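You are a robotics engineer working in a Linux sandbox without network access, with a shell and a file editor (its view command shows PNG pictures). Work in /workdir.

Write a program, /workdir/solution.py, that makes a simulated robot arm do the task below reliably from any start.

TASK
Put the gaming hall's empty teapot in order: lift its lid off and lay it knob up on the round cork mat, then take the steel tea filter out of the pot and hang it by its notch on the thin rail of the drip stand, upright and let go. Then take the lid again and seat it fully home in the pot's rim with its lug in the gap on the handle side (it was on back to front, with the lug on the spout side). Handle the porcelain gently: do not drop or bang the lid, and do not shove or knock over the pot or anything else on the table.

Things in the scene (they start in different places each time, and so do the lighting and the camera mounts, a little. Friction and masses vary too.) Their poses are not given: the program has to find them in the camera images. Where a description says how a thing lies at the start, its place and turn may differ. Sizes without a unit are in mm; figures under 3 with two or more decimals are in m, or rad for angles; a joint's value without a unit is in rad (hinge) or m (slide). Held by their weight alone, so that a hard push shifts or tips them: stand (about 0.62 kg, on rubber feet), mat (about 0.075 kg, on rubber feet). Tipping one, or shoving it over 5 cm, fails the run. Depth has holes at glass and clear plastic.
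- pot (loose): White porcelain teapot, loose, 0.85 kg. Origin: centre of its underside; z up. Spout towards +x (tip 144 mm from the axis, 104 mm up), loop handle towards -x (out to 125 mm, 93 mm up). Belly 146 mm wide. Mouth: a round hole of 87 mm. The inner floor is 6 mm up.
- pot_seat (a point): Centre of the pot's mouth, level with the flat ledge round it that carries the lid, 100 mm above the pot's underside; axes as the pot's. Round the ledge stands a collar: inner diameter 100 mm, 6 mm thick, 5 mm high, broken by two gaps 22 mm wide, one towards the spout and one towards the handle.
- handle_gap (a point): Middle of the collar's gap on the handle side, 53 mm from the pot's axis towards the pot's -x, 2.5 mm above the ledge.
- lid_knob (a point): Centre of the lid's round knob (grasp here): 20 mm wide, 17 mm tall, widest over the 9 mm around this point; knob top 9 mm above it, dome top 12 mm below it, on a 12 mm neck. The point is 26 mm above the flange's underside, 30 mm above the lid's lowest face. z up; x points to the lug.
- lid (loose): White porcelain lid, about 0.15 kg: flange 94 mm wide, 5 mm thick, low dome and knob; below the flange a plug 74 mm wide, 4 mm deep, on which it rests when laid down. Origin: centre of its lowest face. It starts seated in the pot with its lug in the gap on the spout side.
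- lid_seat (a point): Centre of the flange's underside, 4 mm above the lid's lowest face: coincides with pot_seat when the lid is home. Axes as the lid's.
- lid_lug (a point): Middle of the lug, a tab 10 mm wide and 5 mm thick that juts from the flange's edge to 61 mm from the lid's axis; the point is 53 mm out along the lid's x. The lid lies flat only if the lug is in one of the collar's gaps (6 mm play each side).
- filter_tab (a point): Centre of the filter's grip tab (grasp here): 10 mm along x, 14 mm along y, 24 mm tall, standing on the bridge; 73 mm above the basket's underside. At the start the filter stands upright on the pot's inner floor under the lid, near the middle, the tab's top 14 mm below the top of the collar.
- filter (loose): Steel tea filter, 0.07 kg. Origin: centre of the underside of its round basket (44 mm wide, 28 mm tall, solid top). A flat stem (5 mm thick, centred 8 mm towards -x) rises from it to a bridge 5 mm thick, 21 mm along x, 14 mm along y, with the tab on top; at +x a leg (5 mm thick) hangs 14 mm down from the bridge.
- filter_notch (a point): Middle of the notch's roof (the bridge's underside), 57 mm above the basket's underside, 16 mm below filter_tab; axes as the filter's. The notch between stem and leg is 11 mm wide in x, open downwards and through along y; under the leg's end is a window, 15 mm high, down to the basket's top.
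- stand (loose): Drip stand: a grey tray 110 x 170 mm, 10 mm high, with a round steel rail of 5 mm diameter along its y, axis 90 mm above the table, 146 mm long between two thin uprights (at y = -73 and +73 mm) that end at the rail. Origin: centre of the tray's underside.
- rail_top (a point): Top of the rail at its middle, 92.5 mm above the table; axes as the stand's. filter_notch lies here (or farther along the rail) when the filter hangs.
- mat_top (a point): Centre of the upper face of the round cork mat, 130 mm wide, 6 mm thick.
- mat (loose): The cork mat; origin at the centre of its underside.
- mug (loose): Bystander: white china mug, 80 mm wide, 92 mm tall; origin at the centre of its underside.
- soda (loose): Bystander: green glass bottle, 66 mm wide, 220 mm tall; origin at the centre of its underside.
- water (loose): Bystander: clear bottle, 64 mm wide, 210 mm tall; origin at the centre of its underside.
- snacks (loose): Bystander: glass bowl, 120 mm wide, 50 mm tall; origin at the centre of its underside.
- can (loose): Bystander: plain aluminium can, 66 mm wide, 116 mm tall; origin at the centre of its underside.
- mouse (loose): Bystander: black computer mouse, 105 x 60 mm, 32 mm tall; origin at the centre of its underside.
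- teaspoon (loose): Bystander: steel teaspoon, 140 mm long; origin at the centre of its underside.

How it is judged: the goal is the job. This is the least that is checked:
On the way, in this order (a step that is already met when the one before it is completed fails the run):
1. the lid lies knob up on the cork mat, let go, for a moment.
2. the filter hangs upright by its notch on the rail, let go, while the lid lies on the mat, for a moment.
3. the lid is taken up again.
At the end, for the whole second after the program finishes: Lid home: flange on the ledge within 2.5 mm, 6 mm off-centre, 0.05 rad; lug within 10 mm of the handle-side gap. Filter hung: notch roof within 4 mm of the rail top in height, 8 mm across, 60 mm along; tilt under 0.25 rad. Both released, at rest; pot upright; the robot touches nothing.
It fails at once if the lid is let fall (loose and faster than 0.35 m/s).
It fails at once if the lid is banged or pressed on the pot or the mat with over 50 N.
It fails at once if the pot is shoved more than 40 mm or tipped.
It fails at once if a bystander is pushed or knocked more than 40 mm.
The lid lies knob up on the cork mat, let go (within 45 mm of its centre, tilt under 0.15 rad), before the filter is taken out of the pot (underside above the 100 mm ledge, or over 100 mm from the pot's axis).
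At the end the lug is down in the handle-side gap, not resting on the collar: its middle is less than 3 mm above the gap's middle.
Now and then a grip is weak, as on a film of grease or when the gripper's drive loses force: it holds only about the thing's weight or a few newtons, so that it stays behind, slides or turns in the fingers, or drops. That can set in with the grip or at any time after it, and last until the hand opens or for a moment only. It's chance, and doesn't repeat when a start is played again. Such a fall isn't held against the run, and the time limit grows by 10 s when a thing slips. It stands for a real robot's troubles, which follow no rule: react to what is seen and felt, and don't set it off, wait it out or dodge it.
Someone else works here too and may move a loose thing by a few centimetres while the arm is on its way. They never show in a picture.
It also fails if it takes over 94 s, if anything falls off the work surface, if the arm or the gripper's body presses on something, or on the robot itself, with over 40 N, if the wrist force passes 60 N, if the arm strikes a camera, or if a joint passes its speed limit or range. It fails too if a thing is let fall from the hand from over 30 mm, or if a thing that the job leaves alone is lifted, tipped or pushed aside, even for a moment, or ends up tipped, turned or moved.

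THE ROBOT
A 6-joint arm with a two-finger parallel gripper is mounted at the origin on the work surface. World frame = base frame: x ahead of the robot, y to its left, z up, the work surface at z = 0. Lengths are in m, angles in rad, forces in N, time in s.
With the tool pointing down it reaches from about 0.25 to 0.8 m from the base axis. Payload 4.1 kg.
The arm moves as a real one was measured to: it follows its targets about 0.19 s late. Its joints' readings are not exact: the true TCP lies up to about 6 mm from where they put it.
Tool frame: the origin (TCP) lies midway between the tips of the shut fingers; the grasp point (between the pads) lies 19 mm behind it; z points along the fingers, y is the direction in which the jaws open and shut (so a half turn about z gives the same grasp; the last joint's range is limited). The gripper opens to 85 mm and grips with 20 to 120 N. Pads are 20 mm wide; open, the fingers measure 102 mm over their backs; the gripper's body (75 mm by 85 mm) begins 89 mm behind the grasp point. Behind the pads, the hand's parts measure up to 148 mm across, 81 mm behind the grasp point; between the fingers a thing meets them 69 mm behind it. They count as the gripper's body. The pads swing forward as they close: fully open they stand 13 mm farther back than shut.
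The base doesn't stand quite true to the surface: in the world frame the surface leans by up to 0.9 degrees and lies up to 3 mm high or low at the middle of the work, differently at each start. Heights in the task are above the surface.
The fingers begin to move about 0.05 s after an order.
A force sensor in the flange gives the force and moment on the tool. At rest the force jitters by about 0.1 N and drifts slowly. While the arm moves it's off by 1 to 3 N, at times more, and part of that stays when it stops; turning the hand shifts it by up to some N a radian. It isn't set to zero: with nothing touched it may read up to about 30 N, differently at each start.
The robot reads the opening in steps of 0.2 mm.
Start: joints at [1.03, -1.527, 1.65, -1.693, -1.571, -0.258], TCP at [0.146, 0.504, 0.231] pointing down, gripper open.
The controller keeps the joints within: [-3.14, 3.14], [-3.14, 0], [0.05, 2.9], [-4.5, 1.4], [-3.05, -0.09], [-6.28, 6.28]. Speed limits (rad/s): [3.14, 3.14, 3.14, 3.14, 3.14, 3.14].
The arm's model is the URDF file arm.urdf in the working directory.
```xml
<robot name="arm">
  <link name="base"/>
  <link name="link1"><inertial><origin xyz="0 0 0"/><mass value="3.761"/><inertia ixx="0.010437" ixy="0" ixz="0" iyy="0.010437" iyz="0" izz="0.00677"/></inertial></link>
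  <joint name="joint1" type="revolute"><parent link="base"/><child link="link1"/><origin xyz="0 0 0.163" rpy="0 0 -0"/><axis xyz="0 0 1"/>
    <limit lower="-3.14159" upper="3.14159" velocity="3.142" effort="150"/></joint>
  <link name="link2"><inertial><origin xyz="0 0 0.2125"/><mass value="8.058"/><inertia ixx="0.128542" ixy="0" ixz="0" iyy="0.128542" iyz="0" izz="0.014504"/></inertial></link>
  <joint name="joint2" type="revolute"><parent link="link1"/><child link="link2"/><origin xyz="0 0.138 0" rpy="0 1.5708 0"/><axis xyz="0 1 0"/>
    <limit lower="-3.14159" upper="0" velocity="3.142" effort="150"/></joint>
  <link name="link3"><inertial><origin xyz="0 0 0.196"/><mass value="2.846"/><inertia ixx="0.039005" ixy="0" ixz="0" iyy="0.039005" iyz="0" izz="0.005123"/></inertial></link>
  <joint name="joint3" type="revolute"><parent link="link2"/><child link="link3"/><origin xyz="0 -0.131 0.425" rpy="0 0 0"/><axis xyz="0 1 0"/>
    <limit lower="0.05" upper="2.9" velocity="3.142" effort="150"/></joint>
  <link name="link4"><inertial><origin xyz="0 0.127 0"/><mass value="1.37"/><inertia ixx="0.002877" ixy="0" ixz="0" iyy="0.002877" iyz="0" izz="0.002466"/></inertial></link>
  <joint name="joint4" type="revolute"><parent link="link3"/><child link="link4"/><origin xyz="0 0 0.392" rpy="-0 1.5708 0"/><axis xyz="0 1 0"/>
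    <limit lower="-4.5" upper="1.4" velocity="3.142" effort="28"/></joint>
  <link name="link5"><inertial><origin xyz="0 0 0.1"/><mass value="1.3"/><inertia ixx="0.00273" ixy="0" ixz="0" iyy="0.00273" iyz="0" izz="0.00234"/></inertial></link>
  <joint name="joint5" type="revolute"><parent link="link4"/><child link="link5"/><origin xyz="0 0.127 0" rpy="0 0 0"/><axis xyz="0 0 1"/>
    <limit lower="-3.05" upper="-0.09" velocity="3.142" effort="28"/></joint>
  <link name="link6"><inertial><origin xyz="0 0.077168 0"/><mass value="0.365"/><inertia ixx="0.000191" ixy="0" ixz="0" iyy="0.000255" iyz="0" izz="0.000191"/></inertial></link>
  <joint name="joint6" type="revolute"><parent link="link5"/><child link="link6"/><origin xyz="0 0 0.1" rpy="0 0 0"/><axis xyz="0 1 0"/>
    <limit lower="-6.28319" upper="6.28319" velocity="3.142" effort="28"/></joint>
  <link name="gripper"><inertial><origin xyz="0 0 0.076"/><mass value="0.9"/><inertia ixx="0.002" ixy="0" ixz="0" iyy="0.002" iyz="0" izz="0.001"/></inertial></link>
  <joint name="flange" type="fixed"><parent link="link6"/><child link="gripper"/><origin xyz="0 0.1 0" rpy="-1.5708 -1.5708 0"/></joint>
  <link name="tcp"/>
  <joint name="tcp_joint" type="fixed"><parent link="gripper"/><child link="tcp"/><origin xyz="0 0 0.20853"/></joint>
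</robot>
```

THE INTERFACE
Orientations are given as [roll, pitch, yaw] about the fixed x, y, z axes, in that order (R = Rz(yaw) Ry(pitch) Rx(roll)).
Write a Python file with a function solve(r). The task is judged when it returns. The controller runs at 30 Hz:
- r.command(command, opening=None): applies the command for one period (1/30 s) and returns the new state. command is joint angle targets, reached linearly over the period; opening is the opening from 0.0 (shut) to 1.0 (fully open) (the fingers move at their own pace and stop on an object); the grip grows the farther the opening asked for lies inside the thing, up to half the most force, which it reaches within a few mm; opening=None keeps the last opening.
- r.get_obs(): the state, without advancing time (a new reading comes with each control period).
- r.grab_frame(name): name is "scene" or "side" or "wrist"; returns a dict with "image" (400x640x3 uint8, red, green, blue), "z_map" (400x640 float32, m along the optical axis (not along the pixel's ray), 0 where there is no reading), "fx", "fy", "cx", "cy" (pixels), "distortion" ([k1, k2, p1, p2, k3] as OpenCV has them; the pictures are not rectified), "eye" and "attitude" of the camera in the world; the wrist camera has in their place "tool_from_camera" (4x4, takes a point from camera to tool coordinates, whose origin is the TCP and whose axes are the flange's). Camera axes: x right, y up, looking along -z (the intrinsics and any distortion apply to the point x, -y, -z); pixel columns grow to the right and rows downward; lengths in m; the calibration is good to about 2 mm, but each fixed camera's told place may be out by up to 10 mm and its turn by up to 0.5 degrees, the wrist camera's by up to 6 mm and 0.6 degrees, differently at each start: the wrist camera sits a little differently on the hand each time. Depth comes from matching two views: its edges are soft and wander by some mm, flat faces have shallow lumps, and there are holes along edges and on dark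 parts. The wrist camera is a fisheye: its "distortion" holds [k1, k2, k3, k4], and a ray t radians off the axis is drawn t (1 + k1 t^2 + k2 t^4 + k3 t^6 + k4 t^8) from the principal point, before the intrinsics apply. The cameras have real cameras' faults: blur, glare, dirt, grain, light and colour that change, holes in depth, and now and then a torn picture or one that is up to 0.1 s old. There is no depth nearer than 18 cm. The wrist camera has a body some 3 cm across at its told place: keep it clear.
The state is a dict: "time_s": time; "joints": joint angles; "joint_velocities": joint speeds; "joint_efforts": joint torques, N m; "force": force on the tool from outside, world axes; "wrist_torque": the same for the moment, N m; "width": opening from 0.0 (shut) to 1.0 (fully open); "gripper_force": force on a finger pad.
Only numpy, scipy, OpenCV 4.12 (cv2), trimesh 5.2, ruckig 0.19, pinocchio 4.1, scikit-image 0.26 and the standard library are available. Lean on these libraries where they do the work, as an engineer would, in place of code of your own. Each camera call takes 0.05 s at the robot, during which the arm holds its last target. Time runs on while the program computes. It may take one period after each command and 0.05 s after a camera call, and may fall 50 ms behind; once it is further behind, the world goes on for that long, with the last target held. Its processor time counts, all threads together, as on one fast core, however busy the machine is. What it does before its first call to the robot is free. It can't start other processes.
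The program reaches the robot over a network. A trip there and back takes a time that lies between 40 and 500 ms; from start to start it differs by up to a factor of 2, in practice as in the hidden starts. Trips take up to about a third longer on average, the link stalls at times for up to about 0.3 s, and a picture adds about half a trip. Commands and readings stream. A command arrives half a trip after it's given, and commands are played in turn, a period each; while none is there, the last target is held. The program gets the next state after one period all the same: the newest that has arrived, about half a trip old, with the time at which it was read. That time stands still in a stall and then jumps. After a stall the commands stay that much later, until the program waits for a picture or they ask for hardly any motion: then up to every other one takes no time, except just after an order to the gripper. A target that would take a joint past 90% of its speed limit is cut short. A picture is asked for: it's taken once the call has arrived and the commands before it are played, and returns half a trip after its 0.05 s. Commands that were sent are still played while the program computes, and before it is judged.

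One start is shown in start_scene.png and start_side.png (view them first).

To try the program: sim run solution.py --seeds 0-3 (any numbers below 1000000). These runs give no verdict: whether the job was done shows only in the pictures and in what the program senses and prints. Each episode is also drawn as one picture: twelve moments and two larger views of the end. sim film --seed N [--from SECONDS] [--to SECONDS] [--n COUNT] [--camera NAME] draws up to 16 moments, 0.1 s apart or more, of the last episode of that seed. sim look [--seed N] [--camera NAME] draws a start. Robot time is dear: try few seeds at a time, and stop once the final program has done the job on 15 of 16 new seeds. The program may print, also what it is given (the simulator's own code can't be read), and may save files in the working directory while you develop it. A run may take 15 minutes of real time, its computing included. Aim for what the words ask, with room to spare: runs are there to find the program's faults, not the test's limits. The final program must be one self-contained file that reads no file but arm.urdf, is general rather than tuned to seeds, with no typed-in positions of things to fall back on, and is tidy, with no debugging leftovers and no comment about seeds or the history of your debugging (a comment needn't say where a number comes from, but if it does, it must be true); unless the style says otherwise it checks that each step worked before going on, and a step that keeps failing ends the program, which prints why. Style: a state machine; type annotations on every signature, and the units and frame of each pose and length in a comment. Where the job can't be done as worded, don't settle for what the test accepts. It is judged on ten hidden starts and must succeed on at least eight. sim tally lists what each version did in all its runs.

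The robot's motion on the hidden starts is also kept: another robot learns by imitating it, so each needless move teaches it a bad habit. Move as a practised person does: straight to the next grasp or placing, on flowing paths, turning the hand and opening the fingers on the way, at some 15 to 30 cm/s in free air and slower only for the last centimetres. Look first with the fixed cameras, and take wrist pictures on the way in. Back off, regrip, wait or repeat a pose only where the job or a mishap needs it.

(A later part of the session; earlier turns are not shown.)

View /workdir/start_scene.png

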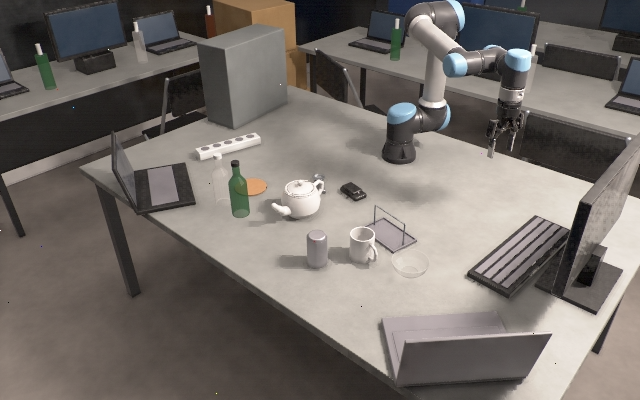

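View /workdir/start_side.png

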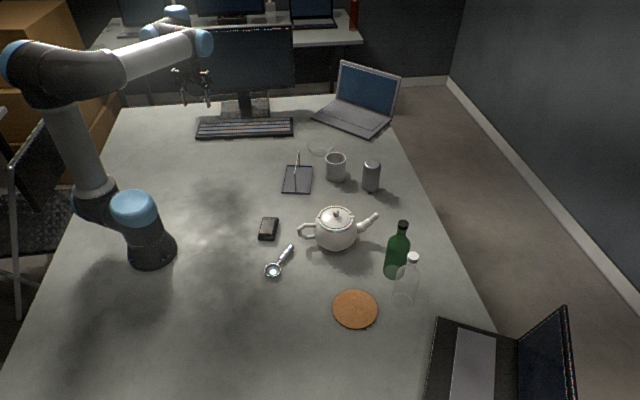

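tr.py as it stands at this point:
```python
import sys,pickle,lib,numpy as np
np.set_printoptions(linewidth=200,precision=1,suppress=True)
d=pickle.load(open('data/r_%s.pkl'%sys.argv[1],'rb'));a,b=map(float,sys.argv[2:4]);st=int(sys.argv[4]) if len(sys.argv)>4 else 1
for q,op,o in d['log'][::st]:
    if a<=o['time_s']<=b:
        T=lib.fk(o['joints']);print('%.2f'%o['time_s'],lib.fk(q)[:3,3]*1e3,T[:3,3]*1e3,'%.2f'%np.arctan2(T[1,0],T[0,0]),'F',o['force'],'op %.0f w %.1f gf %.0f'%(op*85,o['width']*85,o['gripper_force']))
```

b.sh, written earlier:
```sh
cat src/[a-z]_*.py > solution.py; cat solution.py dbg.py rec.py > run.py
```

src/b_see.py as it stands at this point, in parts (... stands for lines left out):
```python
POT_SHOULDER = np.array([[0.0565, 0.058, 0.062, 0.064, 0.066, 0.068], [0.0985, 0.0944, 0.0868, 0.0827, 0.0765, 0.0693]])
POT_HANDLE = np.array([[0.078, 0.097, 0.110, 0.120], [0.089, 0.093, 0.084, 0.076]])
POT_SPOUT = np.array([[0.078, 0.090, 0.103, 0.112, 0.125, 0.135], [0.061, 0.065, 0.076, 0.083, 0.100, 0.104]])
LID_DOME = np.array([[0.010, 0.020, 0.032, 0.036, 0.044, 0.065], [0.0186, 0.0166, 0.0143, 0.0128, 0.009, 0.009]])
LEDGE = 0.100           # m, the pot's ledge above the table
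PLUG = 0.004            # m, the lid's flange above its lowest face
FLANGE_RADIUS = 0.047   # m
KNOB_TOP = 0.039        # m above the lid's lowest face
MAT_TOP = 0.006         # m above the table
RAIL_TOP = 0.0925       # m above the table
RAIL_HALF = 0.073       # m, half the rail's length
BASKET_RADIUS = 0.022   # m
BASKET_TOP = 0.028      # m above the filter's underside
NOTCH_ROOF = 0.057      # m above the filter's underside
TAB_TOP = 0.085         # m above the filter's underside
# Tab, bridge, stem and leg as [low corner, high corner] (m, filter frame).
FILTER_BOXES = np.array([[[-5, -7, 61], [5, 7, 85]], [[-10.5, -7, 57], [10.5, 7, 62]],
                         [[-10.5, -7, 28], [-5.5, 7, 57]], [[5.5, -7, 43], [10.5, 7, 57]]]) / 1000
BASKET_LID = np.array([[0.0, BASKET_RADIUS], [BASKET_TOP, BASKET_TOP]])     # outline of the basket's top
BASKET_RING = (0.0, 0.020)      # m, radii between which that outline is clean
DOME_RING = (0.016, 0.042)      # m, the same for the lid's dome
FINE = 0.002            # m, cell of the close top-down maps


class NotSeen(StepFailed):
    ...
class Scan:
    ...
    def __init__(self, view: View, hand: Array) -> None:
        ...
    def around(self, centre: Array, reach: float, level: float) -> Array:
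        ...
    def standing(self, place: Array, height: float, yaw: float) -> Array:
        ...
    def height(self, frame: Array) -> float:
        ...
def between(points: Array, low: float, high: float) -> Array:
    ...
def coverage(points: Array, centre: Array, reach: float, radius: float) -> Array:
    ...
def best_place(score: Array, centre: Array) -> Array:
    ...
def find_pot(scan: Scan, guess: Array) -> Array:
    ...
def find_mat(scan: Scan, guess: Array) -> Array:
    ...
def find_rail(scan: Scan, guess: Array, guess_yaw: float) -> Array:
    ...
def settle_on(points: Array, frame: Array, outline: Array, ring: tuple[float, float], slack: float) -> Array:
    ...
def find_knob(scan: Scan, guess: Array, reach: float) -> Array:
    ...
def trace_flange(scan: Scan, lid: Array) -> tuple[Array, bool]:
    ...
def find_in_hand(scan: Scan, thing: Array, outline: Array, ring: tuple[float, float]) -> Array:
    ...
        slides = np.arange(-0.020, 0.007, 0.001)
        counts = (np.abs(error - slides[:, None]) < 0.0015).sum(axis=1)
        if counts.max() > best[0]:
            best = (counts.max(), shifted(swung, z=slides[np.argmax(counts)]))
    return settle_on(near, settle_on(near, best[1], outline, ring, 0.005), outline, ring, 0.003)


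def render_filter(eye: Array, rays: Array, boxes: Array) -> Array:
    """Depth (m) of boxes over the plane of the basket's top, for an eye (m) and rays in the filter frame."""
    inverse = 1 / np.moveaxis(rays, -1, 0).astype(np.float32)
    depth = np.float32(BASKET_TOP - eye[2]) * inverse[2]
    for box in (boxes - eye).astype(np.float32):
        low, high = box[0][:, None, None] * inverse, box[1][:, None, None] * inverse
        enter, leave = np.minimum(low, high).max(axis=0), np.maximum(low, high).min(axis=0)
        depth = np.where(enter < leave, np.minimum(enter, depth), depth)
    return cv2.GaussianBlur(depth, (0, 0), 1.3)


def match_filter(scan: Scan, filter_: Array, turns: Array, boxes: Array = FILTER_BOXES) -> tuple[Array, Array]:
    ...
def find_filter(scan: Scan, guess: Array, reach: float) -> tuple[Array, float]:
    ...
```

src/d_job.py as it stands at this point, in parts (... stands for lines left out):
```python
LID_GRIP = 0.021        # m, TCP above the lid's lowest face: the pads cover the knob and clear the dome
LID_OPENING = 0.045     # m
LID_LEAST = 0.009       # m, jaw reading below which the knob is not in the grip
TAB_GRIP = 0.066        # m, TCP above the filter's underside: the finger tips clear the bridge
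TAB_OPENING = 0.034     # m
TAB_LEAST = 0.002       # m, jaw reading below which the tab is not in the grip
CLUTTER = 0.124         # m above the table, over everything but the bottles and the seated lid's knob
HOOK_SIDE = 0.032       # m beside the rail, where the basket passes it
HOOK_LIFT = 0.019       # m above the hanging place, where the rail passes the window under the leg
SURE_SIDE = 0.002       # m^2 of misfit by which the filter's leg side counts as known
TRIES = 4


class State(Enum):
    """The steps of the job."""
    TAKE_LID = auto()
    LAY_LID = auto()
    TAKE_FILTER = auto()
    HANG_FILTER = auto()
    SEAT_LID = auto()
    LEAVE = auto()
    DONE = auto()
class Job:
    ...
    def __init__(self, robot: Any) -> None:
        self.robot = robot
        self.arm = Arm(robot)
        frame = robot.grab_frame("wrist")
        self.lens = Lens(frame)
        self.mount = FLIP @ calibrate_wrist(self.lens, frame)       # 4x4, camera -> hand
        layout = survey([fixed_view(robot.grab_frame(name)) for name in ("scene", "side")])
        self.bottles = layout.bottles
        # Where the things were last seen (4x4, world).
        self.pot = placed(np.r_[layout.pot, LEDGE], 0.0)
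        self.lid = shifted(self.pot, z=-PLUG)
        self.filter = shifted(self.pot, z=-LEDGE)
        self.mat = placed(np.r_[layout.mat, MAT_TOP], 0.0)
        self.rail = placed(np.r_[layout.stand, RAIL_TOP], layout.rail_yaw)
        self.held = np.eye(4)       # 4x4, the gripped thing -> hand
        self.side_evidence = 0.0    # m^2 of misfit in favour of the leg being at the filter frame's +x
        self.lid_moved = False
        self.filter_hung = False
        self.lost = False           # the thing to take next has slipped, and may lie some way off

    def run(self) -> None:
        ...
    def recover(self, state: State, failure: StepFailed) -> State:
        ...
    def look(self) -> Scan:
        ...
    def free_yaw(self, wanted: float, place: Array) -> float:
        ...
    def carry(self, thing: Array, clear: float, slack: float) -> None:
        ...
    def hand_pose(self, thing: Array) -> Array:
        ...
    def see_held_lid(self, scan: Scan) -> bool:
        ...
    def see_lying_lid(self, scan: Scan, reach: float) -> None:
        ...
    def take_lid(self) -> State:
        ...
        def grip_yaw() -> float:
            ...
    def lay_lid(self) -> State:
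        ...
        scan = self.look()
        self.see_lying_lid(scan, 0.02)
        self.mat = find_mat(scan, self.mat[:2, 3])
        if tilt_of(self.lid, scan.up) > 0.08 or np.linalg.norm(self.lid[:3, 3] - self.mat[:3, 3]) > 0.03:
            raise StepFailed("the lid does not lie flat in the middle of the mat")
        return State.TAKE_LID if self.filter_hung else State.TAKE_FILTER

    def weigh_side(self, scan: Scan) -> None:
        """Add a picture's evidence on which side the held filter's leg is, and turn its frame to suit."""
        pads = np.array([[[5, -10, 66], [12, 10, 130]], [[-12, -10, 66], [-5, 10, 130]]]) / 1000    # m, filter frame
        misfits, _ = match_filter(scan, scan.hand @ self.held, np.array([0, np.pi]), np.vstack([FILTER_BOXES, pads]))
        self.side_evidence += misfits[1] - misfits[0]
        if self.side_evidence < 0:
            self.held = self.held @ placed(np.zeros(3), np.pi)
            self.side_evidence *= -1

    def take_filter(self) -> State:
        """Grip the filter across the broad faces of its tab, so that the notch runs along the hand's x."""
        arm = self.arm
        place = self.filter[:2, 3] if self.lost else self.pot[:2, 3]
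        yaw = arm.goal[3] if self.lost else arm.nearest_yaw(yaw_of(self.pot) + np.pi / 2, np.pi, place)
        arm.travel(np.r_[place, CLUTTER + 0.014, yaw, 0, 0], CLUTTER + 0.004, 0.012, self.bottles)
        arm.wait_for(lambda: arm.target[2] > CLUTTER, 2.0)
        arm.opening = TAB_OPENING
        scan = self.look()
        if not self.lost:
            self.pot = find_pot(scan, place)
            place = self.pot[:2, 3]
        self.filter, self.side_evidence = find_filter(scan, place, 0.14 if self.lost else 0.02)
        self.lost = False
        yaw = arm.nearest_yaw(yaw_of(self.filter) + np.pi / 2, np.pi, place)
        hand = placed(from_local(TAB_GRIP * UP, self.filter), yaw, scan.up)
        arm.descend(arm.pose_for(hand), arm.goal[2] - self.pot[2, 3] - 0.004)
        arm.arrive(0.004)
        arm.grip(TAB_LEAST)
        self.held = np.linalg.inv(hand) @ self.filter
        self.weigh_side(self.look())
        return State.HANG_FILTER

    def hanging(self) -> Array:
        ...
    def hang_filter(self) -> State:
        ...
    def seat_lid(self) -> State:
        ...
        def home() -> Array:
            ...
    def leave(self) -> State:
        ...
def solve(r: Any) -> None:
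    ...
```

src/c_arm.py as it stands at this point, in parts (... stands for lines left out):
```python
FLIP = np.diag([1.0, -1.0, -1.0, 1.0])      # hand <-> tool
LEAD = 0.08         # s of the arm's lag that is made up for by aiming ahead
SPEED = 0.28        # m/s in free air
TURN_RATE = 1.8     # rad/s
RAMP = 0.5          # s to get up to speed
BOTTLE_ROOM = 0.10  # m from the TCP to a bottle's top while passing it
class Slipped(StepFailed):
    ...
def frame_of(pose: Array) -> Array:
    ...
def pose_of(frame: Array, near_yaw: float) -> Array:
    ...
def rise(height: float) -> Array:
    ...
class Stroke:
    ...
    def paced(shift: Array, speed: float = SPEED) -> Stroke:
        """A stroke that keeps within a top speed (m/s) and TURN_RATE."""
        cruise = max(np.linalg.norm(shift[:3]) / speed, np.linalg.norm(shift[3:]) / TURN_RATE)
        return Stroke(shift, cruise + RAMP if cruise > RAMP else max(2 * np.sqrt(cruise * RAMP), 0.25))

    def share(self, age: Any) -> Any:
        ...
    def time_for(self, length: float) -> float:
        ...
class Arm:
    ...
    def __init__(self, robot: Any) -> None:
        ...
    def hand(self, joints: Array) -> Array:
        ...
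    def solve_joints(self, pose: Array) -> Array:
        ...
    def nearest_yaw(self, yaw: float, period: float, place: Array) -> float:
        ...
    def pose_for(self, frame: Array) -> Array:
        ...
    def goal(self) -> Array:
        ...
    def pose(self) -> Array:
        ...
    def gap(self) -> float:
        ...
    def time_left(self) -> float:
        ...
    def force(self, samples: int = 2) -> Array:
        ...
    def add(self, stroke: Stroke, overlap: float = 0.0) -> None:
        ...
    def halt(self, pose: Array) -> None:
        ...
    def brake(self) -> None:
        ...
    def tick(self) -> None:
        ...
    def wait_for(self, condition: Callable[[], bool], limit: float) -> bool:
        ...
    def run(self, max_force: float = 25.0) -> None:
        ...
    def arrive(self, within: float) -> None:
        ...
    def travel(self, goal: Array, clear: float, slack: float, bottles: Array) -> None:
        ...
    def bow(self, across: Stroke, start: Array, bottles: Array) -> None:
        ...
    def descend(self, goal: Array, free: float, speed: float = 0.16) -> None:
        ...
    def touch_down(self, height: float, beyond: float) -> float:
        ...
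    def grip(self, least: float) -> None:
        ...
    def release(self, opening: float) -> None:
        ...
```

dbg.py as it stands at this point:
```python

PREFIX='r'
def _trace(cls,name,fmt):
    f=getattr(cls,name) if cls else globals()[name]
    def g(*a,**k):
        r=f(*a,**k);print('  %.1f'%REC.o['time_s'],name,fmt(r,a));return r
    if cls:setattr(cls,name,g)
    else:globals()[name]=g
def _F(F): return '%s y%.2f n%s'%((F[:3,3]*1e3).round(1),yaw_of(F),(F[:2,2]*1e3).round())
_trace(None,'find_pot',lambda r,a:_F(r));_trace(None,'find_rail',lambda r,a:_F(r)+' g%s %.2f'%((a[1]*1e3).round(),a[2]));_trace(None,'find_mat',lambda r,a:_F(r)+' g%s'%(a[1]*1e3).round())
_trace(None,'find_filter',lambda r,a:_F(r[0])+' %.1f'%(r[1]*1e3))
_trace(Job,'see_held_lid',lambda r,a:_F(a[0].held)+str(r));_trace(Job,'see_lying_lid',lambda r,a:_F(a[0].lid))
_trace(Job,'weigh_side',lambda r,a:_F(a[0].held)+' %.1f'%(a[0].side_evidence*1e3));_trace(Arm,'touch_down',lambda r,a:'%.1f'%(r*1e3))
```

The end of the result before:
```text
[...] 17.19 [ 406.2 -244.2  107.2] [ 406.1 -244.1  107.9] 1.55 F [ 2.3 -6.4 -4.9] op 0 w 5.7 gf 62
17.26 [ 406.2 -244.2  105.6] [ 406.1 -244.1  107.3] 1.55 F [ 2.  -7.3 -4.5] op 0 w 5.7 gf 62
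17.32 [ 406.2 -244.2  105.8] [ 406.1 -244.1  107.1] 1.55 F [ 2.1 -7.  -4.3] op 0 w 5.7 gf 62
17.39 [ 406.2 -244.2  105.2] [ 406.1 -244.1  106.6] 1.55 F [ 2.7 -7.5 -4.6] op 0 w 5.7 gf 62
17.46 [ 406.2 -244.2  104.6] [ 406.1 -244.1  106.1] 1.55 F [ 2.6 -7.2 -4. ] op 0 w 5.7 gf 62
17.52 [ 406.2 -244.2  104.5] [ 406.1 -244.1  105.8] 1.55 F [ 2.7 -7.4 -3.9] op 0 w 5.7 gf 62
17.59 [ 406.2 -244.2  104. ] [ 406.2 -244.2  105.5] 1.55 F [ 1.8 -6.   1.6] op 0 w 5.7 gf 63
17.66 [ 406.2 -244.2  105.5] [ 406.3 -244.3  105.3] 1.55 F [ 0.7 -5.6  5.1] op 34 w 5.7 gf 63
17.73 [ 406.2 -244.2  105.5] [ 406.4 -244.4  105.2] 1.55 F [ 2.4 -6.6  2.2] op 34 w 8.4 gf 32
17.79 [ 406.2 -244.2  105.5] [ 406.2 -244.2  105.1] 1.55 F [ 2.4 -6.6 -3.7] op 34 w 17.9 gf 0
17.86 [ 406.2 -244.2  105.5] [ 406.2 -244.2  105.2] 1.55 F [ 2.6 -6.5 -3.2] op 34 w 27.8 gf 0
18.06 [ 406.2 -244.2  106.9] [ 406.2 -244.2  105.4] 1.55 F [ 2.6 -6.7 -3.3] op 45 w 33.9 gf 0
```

```bash
cd /workdir; python tr.py 428235 5.7 9.3 6;echo; python tr.py 428235 21.8 23.2 2; python tr.py 428235 23.2 26 8
cat > v8.py <<'E'
exec(open('load.py').read())
d,V=load('data/r_428235.pkl');c=np.s_[150:350,220:400]
grid([cv2.resize(bright(V[i],c),None,fx=3,fy=3) for i in (2,3,9,10)],4)
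E
python v8.py
```

View /workdir/m.png

```text
5.85 [521.2 134.4 157. ] [524.6  68.6 156.9] 1.80 F [ 2.8 -7.  -6.1] op 0 w 14.8 gf 60
6.05 [519.  190.3 157. ] [522.4 124.5 156.9] 2.00 F [ 4.2 -6.5 -4.7] op 0 w 14.8 gf 60
6.25 [516.7 246.3 157. ] [520.2 180.3 156.9] 2.20 F [ 3.4 -3.4 -4.9] op 0 w 14.8 gf 60
6.45 [514.5 302.2 157. ] [517.9 236.2 157. ] 2.40 F [ 4.2 -3.8 -5.5] op 0 w 18.4 gf 12
6.65 [512.5 351.6 157. ] [515.7 292.1 157. ] 2.60 F [ 3.  -3.  -5.7] op 0 w 13.8 gf 65
6.85 [511.9 366.6 139.2] [513.5 341.2 156.5] 2.78 F [ 2.6  0.2 -6.1] op 0 w 13.8 gf 65
7.05 [512. 364.  92.] [512.4 362.5 140.6] 2.85 F [ 3.5 -0.7 -5.2] op 0 w 13.8 gf 65
7.25 [512.  364.   64.7] [512.3 364.2 100. ] 2.86 F [ 1.8 -1.1 -6.4] op 0 w 13.8 gf 65
7.45 [512. 364.  67.] [511.8 363.9  70.7] 2.86 F [ 2.3 -0.7 -6.4] op 0 w 13.8 gf 65
7.78 [506.7 369.3  63.2] [511.8 364.1  66.8] 2.86 F [ 2.6 -1.4 -5.2] op 0 w 13.8 gf 65
7.98 [508.1 367.9  47.5] [508.5 367.5  63.2] 2.86 F [ 2.8 -1.7 -4.2] op 0 w 13.8 gf 65
8.18 [508.1 367.9  35.4] [508.1 367.8  49.9] 2.86 F [ 3.  -1.2 -5.4] op 0 w 13.8 gf 65
8.38 [508.1 367.9  35.3] [508.  367.8  37.8] 2.86 F [ 2.3 -1.1 -5.2] op 0 w 13.8 gf 65
8.58 [508.1 367.9  34. ] [508.  367.8  35.1] 2.86 F [ 2.2 -0.8 -5.3] op 0 w 13.8 gf 65
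8.78 [508.1 367.9  34.2] [508.2 368.   34.1] 2.86 F [-1.2 -1.7  5.3] op 45 w 13.8 gf 66
8.98 [508.1 367.9  34.2] [508.1 367.9  33.8] 2.86 F [ 1.9 -0.7 -3.6] op 45 w 31.0 gf 0

21.86 [508.3 368.1  28.3] [508.4 368.2  47. ] 1.55 F [ 1.8 -7.3 -2.8] op 45 w 45.0 gf 0
21.93 [508.3 368.1  28.4] [508.3 368.1  40. ] 1.55 F [ 1.6 -8.1 -4.6] op 45 w 45.0 gf 0
21.99 [508.3 368.1  29.4] [508.2 368.1  34.7] 1.55 F [ 2.2 -7.7 -4.4] op 45 w 45.0 gf 0
22.06 [508.3 368.1  29.9] [508.2 368.1  31.6] 1.55 F [ 2.8 -7.5 -4.3] op 45 w 45.0 gf 0
22.12 [508.3 368.1  29.9] [508.2 368.1  30.2] 1.55 F [ 2.5 -7.4 -4. ] op 0 w 45.0 gf 0
22.19 [508.3 368.1  29.9] [508.2 368.1  29.9] 1.55 F [ 2.7 -7.2 -3.6] op 0 w 42.5 gf 0
22.26 [508.3 368.1  29.9] [508.2 368.1  29.8] 1.55 F [ 2.8 -7.  -3.6] op 0 w 32.9 gf 0
22.32 [508.3 368.1  29.9] [508.3 368.1  29.9] 1.55 F [ 2.5 -7.  -4. ] op 0 w 22.9 gf 0
22.38 [508.3 368.1  29.9] [508.4 368.2  30.1] 1.55 F [ -1.6 -10.3   8. ] op 0 w 15.0 gf 55
22.46 [508.3 368.1  30.8] [508.4 368.2  30.3] 1.55 F [ 1.4 -8.3  1.6] op 0 w 14.8 gf 61
22.52 [508.3 368.1  35.1] [508.4 368.2  30.3] 1.55 F [ 1.1 -8.3  1.4] op 0 w 14.8 gf 61
22.59 [508.3 368.1  43.9] [508.3 368.2  30.4] 1.55 F [ 2.7 -7.  -4.6] op 0 w 14.8 gf 60
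22.66 [508.3 368.1  57.1] [508.  368.   31.5] 1.55 F [ 2.5 -7.5 -6. ] op 0 w 14.8 gf 60
22.73 [508.3 368.1  73.9] [507.9 368.   35.3] 1.55 F [ 3.2 -7.8 -6.9] op 0 w 14.8 gf 60
22.79 [508.3 368.1  92.8] [507.9 368.   42.7] 1.55 F [ 2.3 -7.3 -7.1] op 0 w 14.8 gf 60
22.86 [508.3 368.1 112. ] [508.1 368.   53.7] 1.55 F [ 3.4 -6.4 -6.1] op 0 w 14.8 gf 60
22.93 [508.3 367.3 129.4] [508.3 368.1  68.1] 1.55 F [ 2.8 -6.8 -6.3] op 0 w 14.8 gf 60
22.99 [508.5 363.3 143.4] [508.6 368.2  84.8] 1.55 F [ 3.1 -7.1 -5.6] op 0 w 14.8 gf 60
23.06 [508.9 354.9 153.1] [508.8 368.1 102.2] 1.55 F [ 2.4 -6.6 -6. ] op 0 w 14.8 gf 60
23.12 [509.5 342.1 158.3] [509.  366.8 118.9] 1.56 F [ 2.  -6.8 -6.9] op 0 w 14.8 gf 60
23.19 [510.3 325.4 159.7] [509.2 362.9 133.2] 1.57 F [ 3.6 -6.  -5. ] op 0 w 14.8 gf 60
23.26 [511.3 306.2 158.8] [509.5 355.7 144.2] 1.60 F [ 2.4 -5.3 -4.7] op 0 w 14.8 gf 60
23.52 [515.  229.6 157. ] [512.5 295.1 157. ] 1.81 F [ 3.5 -5.7 -6.6] op 0 w 14.8 gf 60
23.79 [518.6 155.  157. ] [516.2 220.5 157. ] 2.07 F [ 3.8 -5.7 -5.1] op 0 w 14.8 gf 60
24.06 [522.3  80.5 157. ] [519.8 146.  156.9] 2.34 F [ 3.5 -2.6 -6.7] op 0 w 14.8 gf 60
24.32 [525.9   5.9 157. ] [523.5  71.6 156.9] 2.60 F [ 4.1 -3.2 -5.5] op 0 w 14.8 gf 60
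24.59 [529.3 -62.8 152.6] [527.1  -2.9 156.9] 2.87 F [ 1.9 -1.3 -6.1] op 0 w 14.8 gf 60
24.86 [530.  -78.3 153.3] [529.6 -63.4 153.3] 3.08 F [ 2.4 -1.6 -5.2] op 0 w 14.8 gf 60
25.27 [530.3 -76.4 152.2] [529.8 -76.5 153.2] 3.13 F [ 2.1  0.3 -5.4] op 0 w 14.8 gf 60
25.53 [530.4 -76.4 134.1] [530.3 -76.4 149.3] 3.13 F [ 2.  -0.3 -5.7] op 0 w 14.8 gf 60
25.80 [530.4 -76.4 126. ] [530.3 -76.3 132.5] 3.13 F [ 1.3  0.2 -5.7] op 0 w 14.8 gf 60
```

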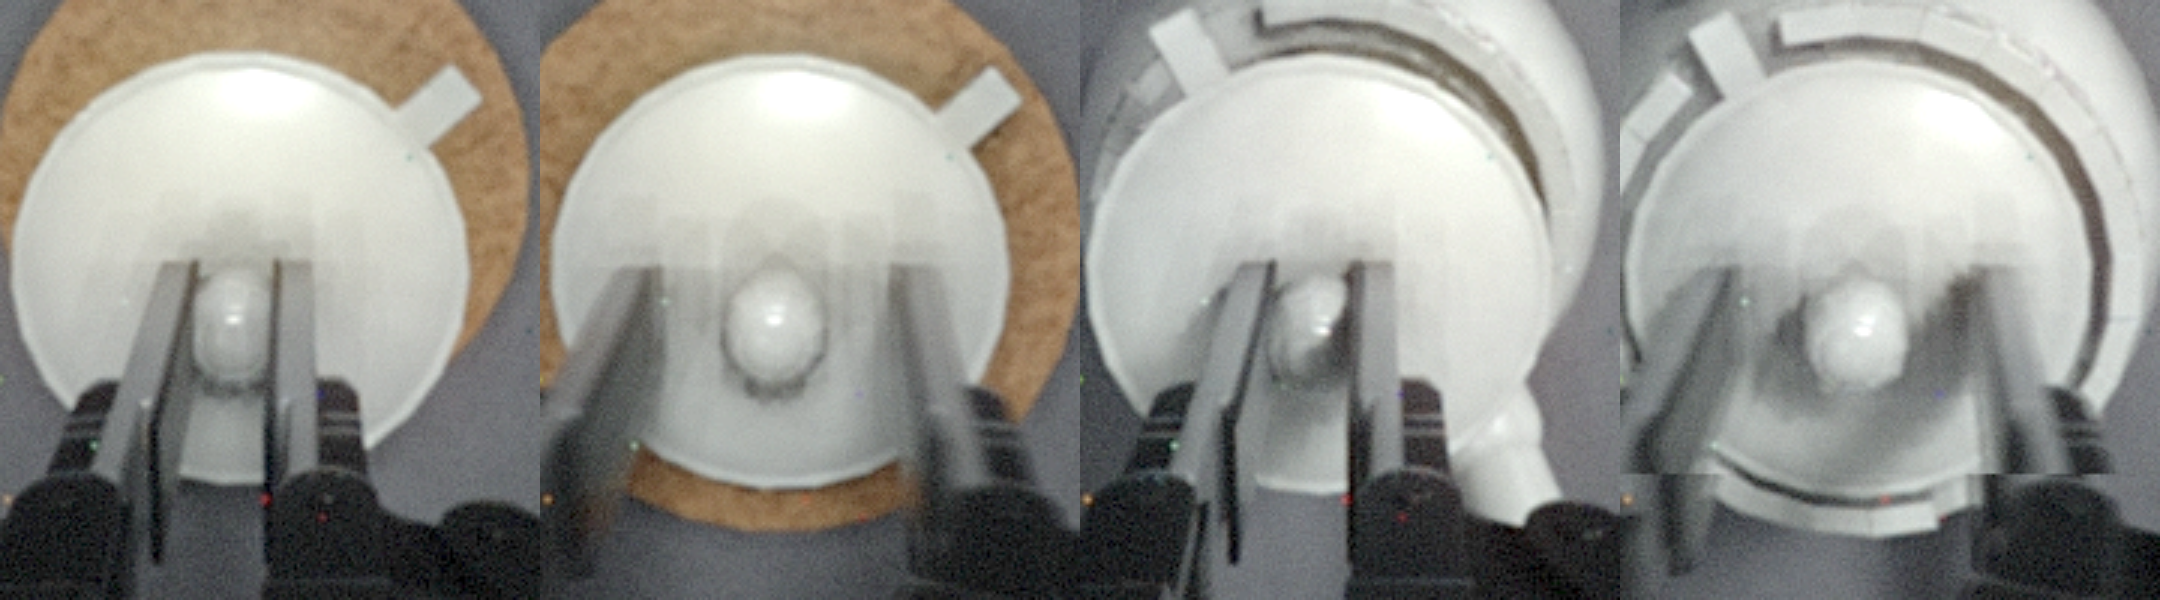

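```bash
cd /workdir; python - <<'E'
s=open('src/b_see.py').read()
a=s.index('def render_filter')
s=s[:a]+'''class FilterPatch:
    """The part of a depth picture round an upright filter, and how a model of it would look there."""

    def __init__(self, scan: Scan, filter_: Array, half: int) -> None:
        """The patch is 2 * half pixels wide; filter_ (4x4, world) need only be roughly right."""
        view = scan.view
        self.middle = from_local(0.05 * UP, filter_)                            # m, world
        col, row = np.round(view.lens.project(self.middle, view.mount)).astype(int)
        if not (half <= row < view.depth.shape[0] - half and half <= col < view.depth.shape[1] - half):
            raise NotSeen("the filter is at the edge of the wrist picture")
        window = np.s_[row - half:row + half, col - half:col + half]
        self.eye = view.mount[:3, 3]                                            # m, world
        self.rays = view.lens.rays[window] @ view.mount[:3, :3].T               # world, per m of depth
        depth = view.depth[window]
        local = to_local(self.eye + self.rays * depth[..., None], filter_)
        # Relief: how much nearer (m) a reading is than the plane of the basket's top.
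        self.relief = ((BASKET_TOP - local[..., 2]) / (self.rays @ filter_[:3, 2])).astype(np.float32)
        foreign = (depth > 0) & (self.relief > 0.003) & (np.hypot(local[..., 0], local[..., 1]) > 0.021)
        self.valid = (depth > 0) & (cv2.dilate(foreign.astype(np.uint8), np.ones((5, 5))) == 0)

    def render(self, filter_: Array, boxes: Array, fineness: int = 1) -> Array:
        """The relief (m) of boxes given in a filter frame (4x4, world), as soft as the camera's."""
        eye = to_local(self.eye, filter_)
        rays = cv2.resize(self.rays @ filter_[:3, :3], None, fx=fineness, fy=fineness)
        inverse = 1 / np.ascontiguousarray(np.moveaxis(rays, -1, 0), np.float32)
        depth = ground = np.float32(BASKET_TOP - eye[2]) * inverse[2]
        for box in (boxes - eye).astype(np.float32):
            low, high = box[0][:, None, None] * inverse, box[1][:, None, None] * inverse
            enter, leave = np.minimum(low, high).max(axis=0), np.maximum(low, high).min(axis=0)
            depth = np.where(enter < leave, np.minimum(enter, depth), depth)
        relief = cv2.resize(ground - depth, self.relief.shape, interpolation=cv2.INTER_AREA)
        return cv2.GaussianBlur(relief, (0, 0), 1.5)

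    def best_turn(self, filter_: Array, turns: Array) -> Array:
        """The filter frame (4x4, world) turned by whichever of the turns (rad) fits best, and slid to fit."""
        play, half = 5, len(self.relief) // 2                                   # px
        inner = np.s_[play:-play, play:-play]
        seen, mask = np.maximum(self.relief[inner], 0), self.valid[inner].astype(np.float32)
        fits = []
        for turn in turns:
            model = self.render(filter_ @ placed(np.zeros(3), turn), FILTER_BOXES)
            misfit, _, corner, _ = cv2.minMaxLoc(cv2.matchTemplate(model, seen, cv2.TM_SQDIFF, mask=mask))
            fits.append((misfit, turn, corner))
        _, turn, (left, top) = min(fits)
        ray, centre_ray = self.rays[half + play - top, half + play - left], self.rays[half, half]
        frame = filter_ @ placed(np.zeros(3), turn)
        frame[:3, 3] += (ray / ray[2] - centre_ray / centre_ray[2]) * (self.middle[2] - self.eye[2])
        return frame


def leg_side_evidence(scan: Scan, filter_: Array, boxes: Array) -> float:
    """Chi-square by which the picture favours the filter frame (4x4, world) over the same turned half round.

    Stem and leg differ by a few pixels only, about as much as the depth picture's edges wander, so each
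    of the two models may bend smoothly before it is compared.
    """
    patch = FilterPatch(scan, filter_, 26)
    models = [patch.render(filter_ @ placed(np.zeros(3), turn), boxes, 2) for turn in (0, np.pi)]
    telling = cv2.dilate((np.abs(models[0] - models[1]) > 0.001).astype(np.uint8), np.ones((7, 7)))
    pixels = np.argwhere((telling > 0) & patch.valid & (patch.relief > -0.003))
    if len(pixels) < 30:
        return 0.0
    knots = np.mgrid[0:51:10, 0:51:10].reshape(2, -1).T
    bends = np.exp(-distance.cdist(pixels, knots, "sqeuclidean") / 100)         # px per unit weight
    bends = np.c_[bends[:, bends.max(axis=0) > 0.2], np.full(len(pixels), 2.0)]
    noise, costs = 0.0015, []                                                   # m
    for model in models:
        layers, weights = (model, *np.gradient(model)), np.zeros(2 * bends.shape[1])
        for _ in range(5):
            at = pixels.T + weights.reshape(2, -1) @ bends.T
            value, by_row, by_col = (ndimage.map_coordinates(a, at, order=1, mode="nearest") / noise for a in layers)
            error = patch.relief[tuple(pixels.T)] / noise - value
            cost = error @ error + weights @ weights
            jacobian = np.c_[bends * by_row[:, None], bends * by_col[:, None]]
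            weights = weights + np.linalg.solve(jacobian.T @ jacobian + np.eye(len(weights)), jacobian.T @ error - weights)
        costs.append(cost)
    return float(np.clip(costs[1] - costs[0], -100, 100))


def find_filter(scan: Scan, guess: Array, reach: float) -> Array:
    """The filter (4x4, world) standing within reach (m) of guess [x, y]; it may be half a turn out."""
    points = scan.around(guess, reach + 0.03, TAB_TOP)
    tab = between(points, TAB_TOP - 0.005, TAB_TOP + 0.010)
    basket = between(points, BASKET_TOP - 0.002, BASKET_TOP + 0.009)
    score = coverage(tab, guess, reach + 0.03, 0.006) * coverage(basket, guess, reach + 0.03, BASKET_RADIUS)
    if score.max() < 0.06:
        raise NotSeen("no upright filter is in the wrist picture")
    place = best_place(score, guess)
    place = tab[np.hypot(*(tab[:, :2] - place).T) < 0.013, :2].mean(axis=0)
    floor = np.median(basket[np.hypot(*(basket[:, :2] - place).T) < BASKET_RADIUS, 2]) - BASKET_TOP
    filter_ = shifted(scan.standing(place, floor + TAB_TOP, 0.0), z=-TAB_TOP)
    patch = FilterPatch(scan, filter_, 35)
    rough = yaw_of(np.linalg.inv(filter_) @ patch.best_turn(filter_, np.arange(8) * np.pi / 8))
    fine = rough + np.array([-0.2, -0.1, 0.0, 0.1, 0.2])
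    return patch.best_turn(filter_, np.r_[fine, fine + np.pi])
'''
s=s.replace("BASKET_LID = ","# The pads on the tab, likewise.\nPAD_BOXES = np.array([[[5, -10, 66], [12, 10, 130]], [[-12, -10, 66], [-5, 10, 130]]]) / 1000\nBASKET_LID = ")
open('src/b_see.py','w').write(s)
s=open('src/d_job.py').read()
a=s.index('    def weigh_side');b=s.index('    def take_filter')
s=s[:a]+'''    def weigh_side(self, scan: Scan) -> None:
        """Add a picture's evidence on which side the held filter's leg is, and turn its frame to suit."""
        self.side_evidence += leg_side_evidence(scan, scan.hand @ self.held, np.vstack([FILTER_BOXES, PAD_BOXES]))
        if self.side_evidence < 0:
            self.held = self.held @ placed(np.zeros(3), np.pi)
            self.side_evidence *= -1

'''+s[b:]
s=s.replace("""        self.filter, self.side_evidence = find_filter(scan, place, 0.14 if self.lost else 0.02)
""","""        self.filter = find_filter(scan, place, 0.14 if self.lost else 0.02)
        evidence = leg_side_evidence(scan, self.filter, FILTER_BOXES)
        self.filter, self.side_evidence = self.filter @ placed(np.zeros(3), np.pi * (evidence < 0)), abs(evidence)
""")
s=s.replace("        self.weigh_side(self.look())\n","")
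s=s.replace("SURE_SIDE = 0.002       # m^2 of misfit by","SURE_SIDE = 40.0        # chi-square by").replace("# m^2 of misfit in favour","# chi-square in favour")
open('src/d_job.py','w').write(s)
s=open('src/c_arm.py').read()
s=s.replace("max(2 * np.sqrt(cruise * RAMP), 0.25)","max(2 * np.sqrt(cruise * RAMP), 0.35)")
open('src/c_arm.py','w').write(s)
s=open('dbg.py').read()
s=s.replace("_F(r[0])+' %.1f'%(r[1]*1e3))","_F(r));_trace(None,'leg_side_evidence',lambda r,a:'%.0f'%r)").replace("side_evidence*1e3","side_evidence")
s+='''
_tick=Arm.tick
def _t(s):
    w=getattr(s,'_w',False);weak=s.empty_below>0 and s.state['gripper_force']<30
    if weak!=w:print('  %.1f'%s.state['time_s'],'WEAK' if weak else 'weak ends','gf %.0f gap %.1f'%(s.state['gripper_force'],s.gap*1e3))
    s._w=weak;_tick(s)
Arm.tick=_t
'''
open('dbg.py','w').write(s)
E
sh b.sh; sim run run.py --seeds 0,3,4,5
```

```text
seed 0: ran (28.82 s, 0.13 s of it while the program computed)
  peaks (forces smoothed over 0.04 s; joint_speed as a share of its limit): {'wrist_N': 23.17, 'joint_speed': 0.59}
  printed:
      4.0 find_pot [665.3 -82.9 100.4] y-0.98 n[-3. -9.]
      4.0 see_lying_lid [665.6 -83.1  97.3] y-0.98 n[-1. -3.]
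      7.5 see_held_lid [ -0.8   0.3 -22.6] y-2.24 n[15. -7.]True
      7.5 find_mat [ 542.  -368.     4.4] y0.00 n[-11.   5.] g[ 528. -364.]
      8.6 touch_down 1.3
      9.0 see_lying_lid [ 542.4 -368.2    5.6] y0.62 n[-21.   7.]
      9.0 find_mat [ 542.  -368.     4.9] y0.00 n[-11.   5.] g[ 542. -368.]
      11.3 find_pot [666.6 -82.6 100.5] y-0.97 n[-18.  -4.]
      11.3 find_filter [675.6 -77.9   7.1] y-2.16 n[-18.  -4.]
      11.3 leg_side_evidence 96
      15.4 leg_side_evidence 100
      15.4 weigh_side [ -0.    0.  -65.9] y1.57 n[-7. -0.] 195.7
      15.4 find_rail [495.1 221.7  94.6] y1.27 n[ -2. -15.] g[476. 224.] 1.26
      17.6 touch_down 1.3
      21.1 see_lying_lid [ 540.3 -368.7    4.9] y0.62 n[3. 8.]
      24.8 see_held_lid [  0.3   0.5 -22.6] y-0.66 n[ 13. -15.]True
      24.8 find_pot [665.7 -83.2 100.5] y-0.98 n[-12.  -1.]
      26.1 touch_down 1.3
      26.5 see_lying_lid [666.2 -83.5  97.6] y2.16 n[-29.   1.]
    Done: the filter hangs on the rail and the lid is home.
    saved r_416782 t=27.4
seed 3: ran (29.09 s, 0.18 s of it while the program computed)
  peaks (forces smoothed over 0.04 s; joint_speed as a share of its limit): {'wrist_N': 11.39, 'joint_speed': 0.5}; upsets: ['mat was moved 25 mm at 6.1 s']
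  printed:
      3.7 find_pot [ 484.2 -101.9   95.6] y0.10 n[-22.  -1.]
      3.7 see_lying_lid [ 484.  -101.8   91.6] y0.10 n[-20.  14.]
      7.7 see_held_lid [ -0.5   0.2 -21.7] y-1.24 n[ 8. -2.]True
      7.7 find_mat [516.  340.    4.6] y0.00 n[-27.  -7.] g[532. 308.]
      9.0 touch_down 0.4
      9.4 see_lying_lid [516.6 340.6   5.2] y1.65 n[-28. -13.]
      9.4 find_mat [518.  338.    4.8] y0.00 n[-26.  -8.] g[516. 340.]
      12.0 find_pot [ 484.4 -102.    95.7] y0.10 n[-23.   0.]
      12.0 find_filter [ 490.3 -107.9    1.7] y0.19 n[-23.   0.]
      12.0 leg_side_evidence 39
      15.2 leg_side_evidence 75
      15.2 weigh_side [  0.   -0.  -65.9] y-1.57 n[10. -0.] 114.4
      15.2 find_rail [ 592.1 -255.7   89.9] y1.99 n[-24.   4.] g[ 592. -264.] 1.99
      16.5 WEAK gf 22 gap 8.6
      17.6 touch_down 0.5
      17.6 weak ends gf 27 gap 8.1
      21.2 see_lying_lid [516.2 340.1   4.8] y1.63 n[-19.   7.]
      25.1 see_held_lid [  0.6  -0.1 -21.6] y-0.37 n[17. -7.]True
      25.1 find_pot [ 485.2 -100.1   95.7] y0.11 n[-31.  -1.]
      26.6 touch_down 0.1
      27.0 see_lying_lid [487.1 -99.8  91.8] y-3.03 n[-40.  -4.]
    Done: the filter hangs on the rail and the lid is home.
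    saved r_381864 t=27.8
seed 4: ran (33.66 s, 0.17 s of it while the program computed)
  peaks (forces smoothed over 0.04 s; joint_speed as a share of its limit): {'wrist_N': 16.55, 'joint_speed': 0.68}
  printed:
      3.3 find_pot [572.6 113.9 104.5] y-0.38 n[-0.  2.]
      3.3 see_lying_lid [572.7 113.5 100.2] y-0.38 n[ 6. 12.]
      7.2 see_held_lid [  0.2   0.7 -21.5] y-1.72 n[16.  1.]True
      7.2 find_mat [530.  428.   10.4] y0.00 n[-2. -4.] g[516. 420.]
      8.4 touch_down 0.1
      8.8 see_lying_lid [531.4 428.2  10.7] y1.14 n[-8. -0.]
      8.8 find_mat [530.  428.   10.3] y0.00 n[-2. -5.] g[530. 428.]
      11.0 find_pot [573.8 115.6 104.4] y-0.38 n[-5. -4.]
      11.0 find_filter [579.3 114.7  10.4] y-0.49 n[-5. -4.]
      11.0 leg_side_evidence 36
      15.1 leg_side_evidence 79
      15.1 weigh_side [ -0.  -0. -66.] y1.57 n[31.  0.] 114.6
      15.1 find_rail [ 458.8 -319.    99.3] y-1.68 n[-3.  6.] g[ 440. -336.] -1.68
      15.3 WEAK gf 6 gap 9.6
      15.3 weak ends gf 53 gap 5.7
    19.3 s, HANG_FILTER: the hand met something on its way
      19.8 leg_side_evidence 100
      19.8 weigh_side [ -0.1   0.  -69.9] y1.57 n[-3. -0.] 100.0
      19.8 find_rail [ 458.9 -317.3   99.3] y-1.68 n[-3.  4.] g[ 459. -319.] -1.68
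      22.2 touch_down -0.1
      26.3 see_lying_lid [528.5 429.1  10.6] y1.16 n[18. -3.]
      27.6 WEAK gf 20 gap 17.9
      27.7 weak ends gf 36 gap 16.2
      29.7 see_held_lid [ -0.4   0.2 -24. ] y0.70 n[26. -1.]True
      29.7 find_pot [573.2 113.4 104.4] y-0.38 n[-3.  2.]
      31.2 touch_down -0.4
      31.6 see_lying_lid [573.7 112.8 100.1] y2.76 n[-9. 12.]
    Done: the filter hangs on the rail and the lid is home.
    saved r_440348 t=32.3
seed 5: ran (26.8 s, 0.12 s of it while the program computed)
  peaks (forces smoothed over 0.04 s; joint_speed as a share of its limit): {'wrist_N': 19.64, 'joint_speed': 0.54}
  printed:
      3.8 find_pot [662.7 -11.7  99.1] y0.45 n[-13. -14.]
      3.8 see_lying_lid [663.1 -12.3  95.4] y0.45 n[-9. -9.]
      7.3 see_held_lid [ -0.4  -0.1 -21.4] y-0.83 n[18.  2.]True
      7.3 find_mat [410.  154.    5.7] y0.00 n[-11. -19.] g[404. 144.]
      8.4 touch_down 1.1
      8.8 see_lying_lid [411.1 153.9   6.7] y2.03 n[-25. -17.]
      8.8 find_mat [410.  154.    6.2] y0.00 n[-11. -19.] g[410. 154.]
      10.9 find_pot [662.6 -11.8  99.1] y0.44 n[-13. -15.]
      10.9 find_filter [667.5 -10.6   5.5] y0.79 n[-13. -15.]
      10.9 leg_side_evidence 61
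      14.6 leg_side_evidence 100
      14.6 weigh_side [  0.   -0.  -65.9] y-1.57 n[-8.  0.] 161.0
      14.6 find_rail [ 415.5 -179.3   88.2] y1.46 n[-12.  -8.] g[ 412. -184.] 1.47
      15.7 WEAK gf 12 gap 9.1
      17.0 touch_down 0.8
      17.0 weak ends gf 20 gap 8.6
      19.6 see_lying_lid [410.4 152.9   6.1] y2.05 n[-14.  -2.]
      22.9 see_held_lid [ -0.5  -0.1 -21.4] y0.60 n[13.  0.]True
      22.9 find_pot [662.7 -11.2  99.1] y0.45 n[-12. -16.]
      24.4 touch_down 0.5
      24.8 see_lying_lid [662.9 -10.7  95.6] y-2.69 n[-25. -13.]
    Done: the filter hangs on the rail and the lid is home.
    saved r_397310 t=25.5
seed 0 drawn, picture: /workdir/pics/film_15_0.png
seed 3 drawn, picture: /workdir/pics/film_15_3.png
seed 4 drawn, picture: /workdir/pics/film_15_4.png
seed 5 drawn, picture: /workdir/pics/film_15_5.png
4 run
```

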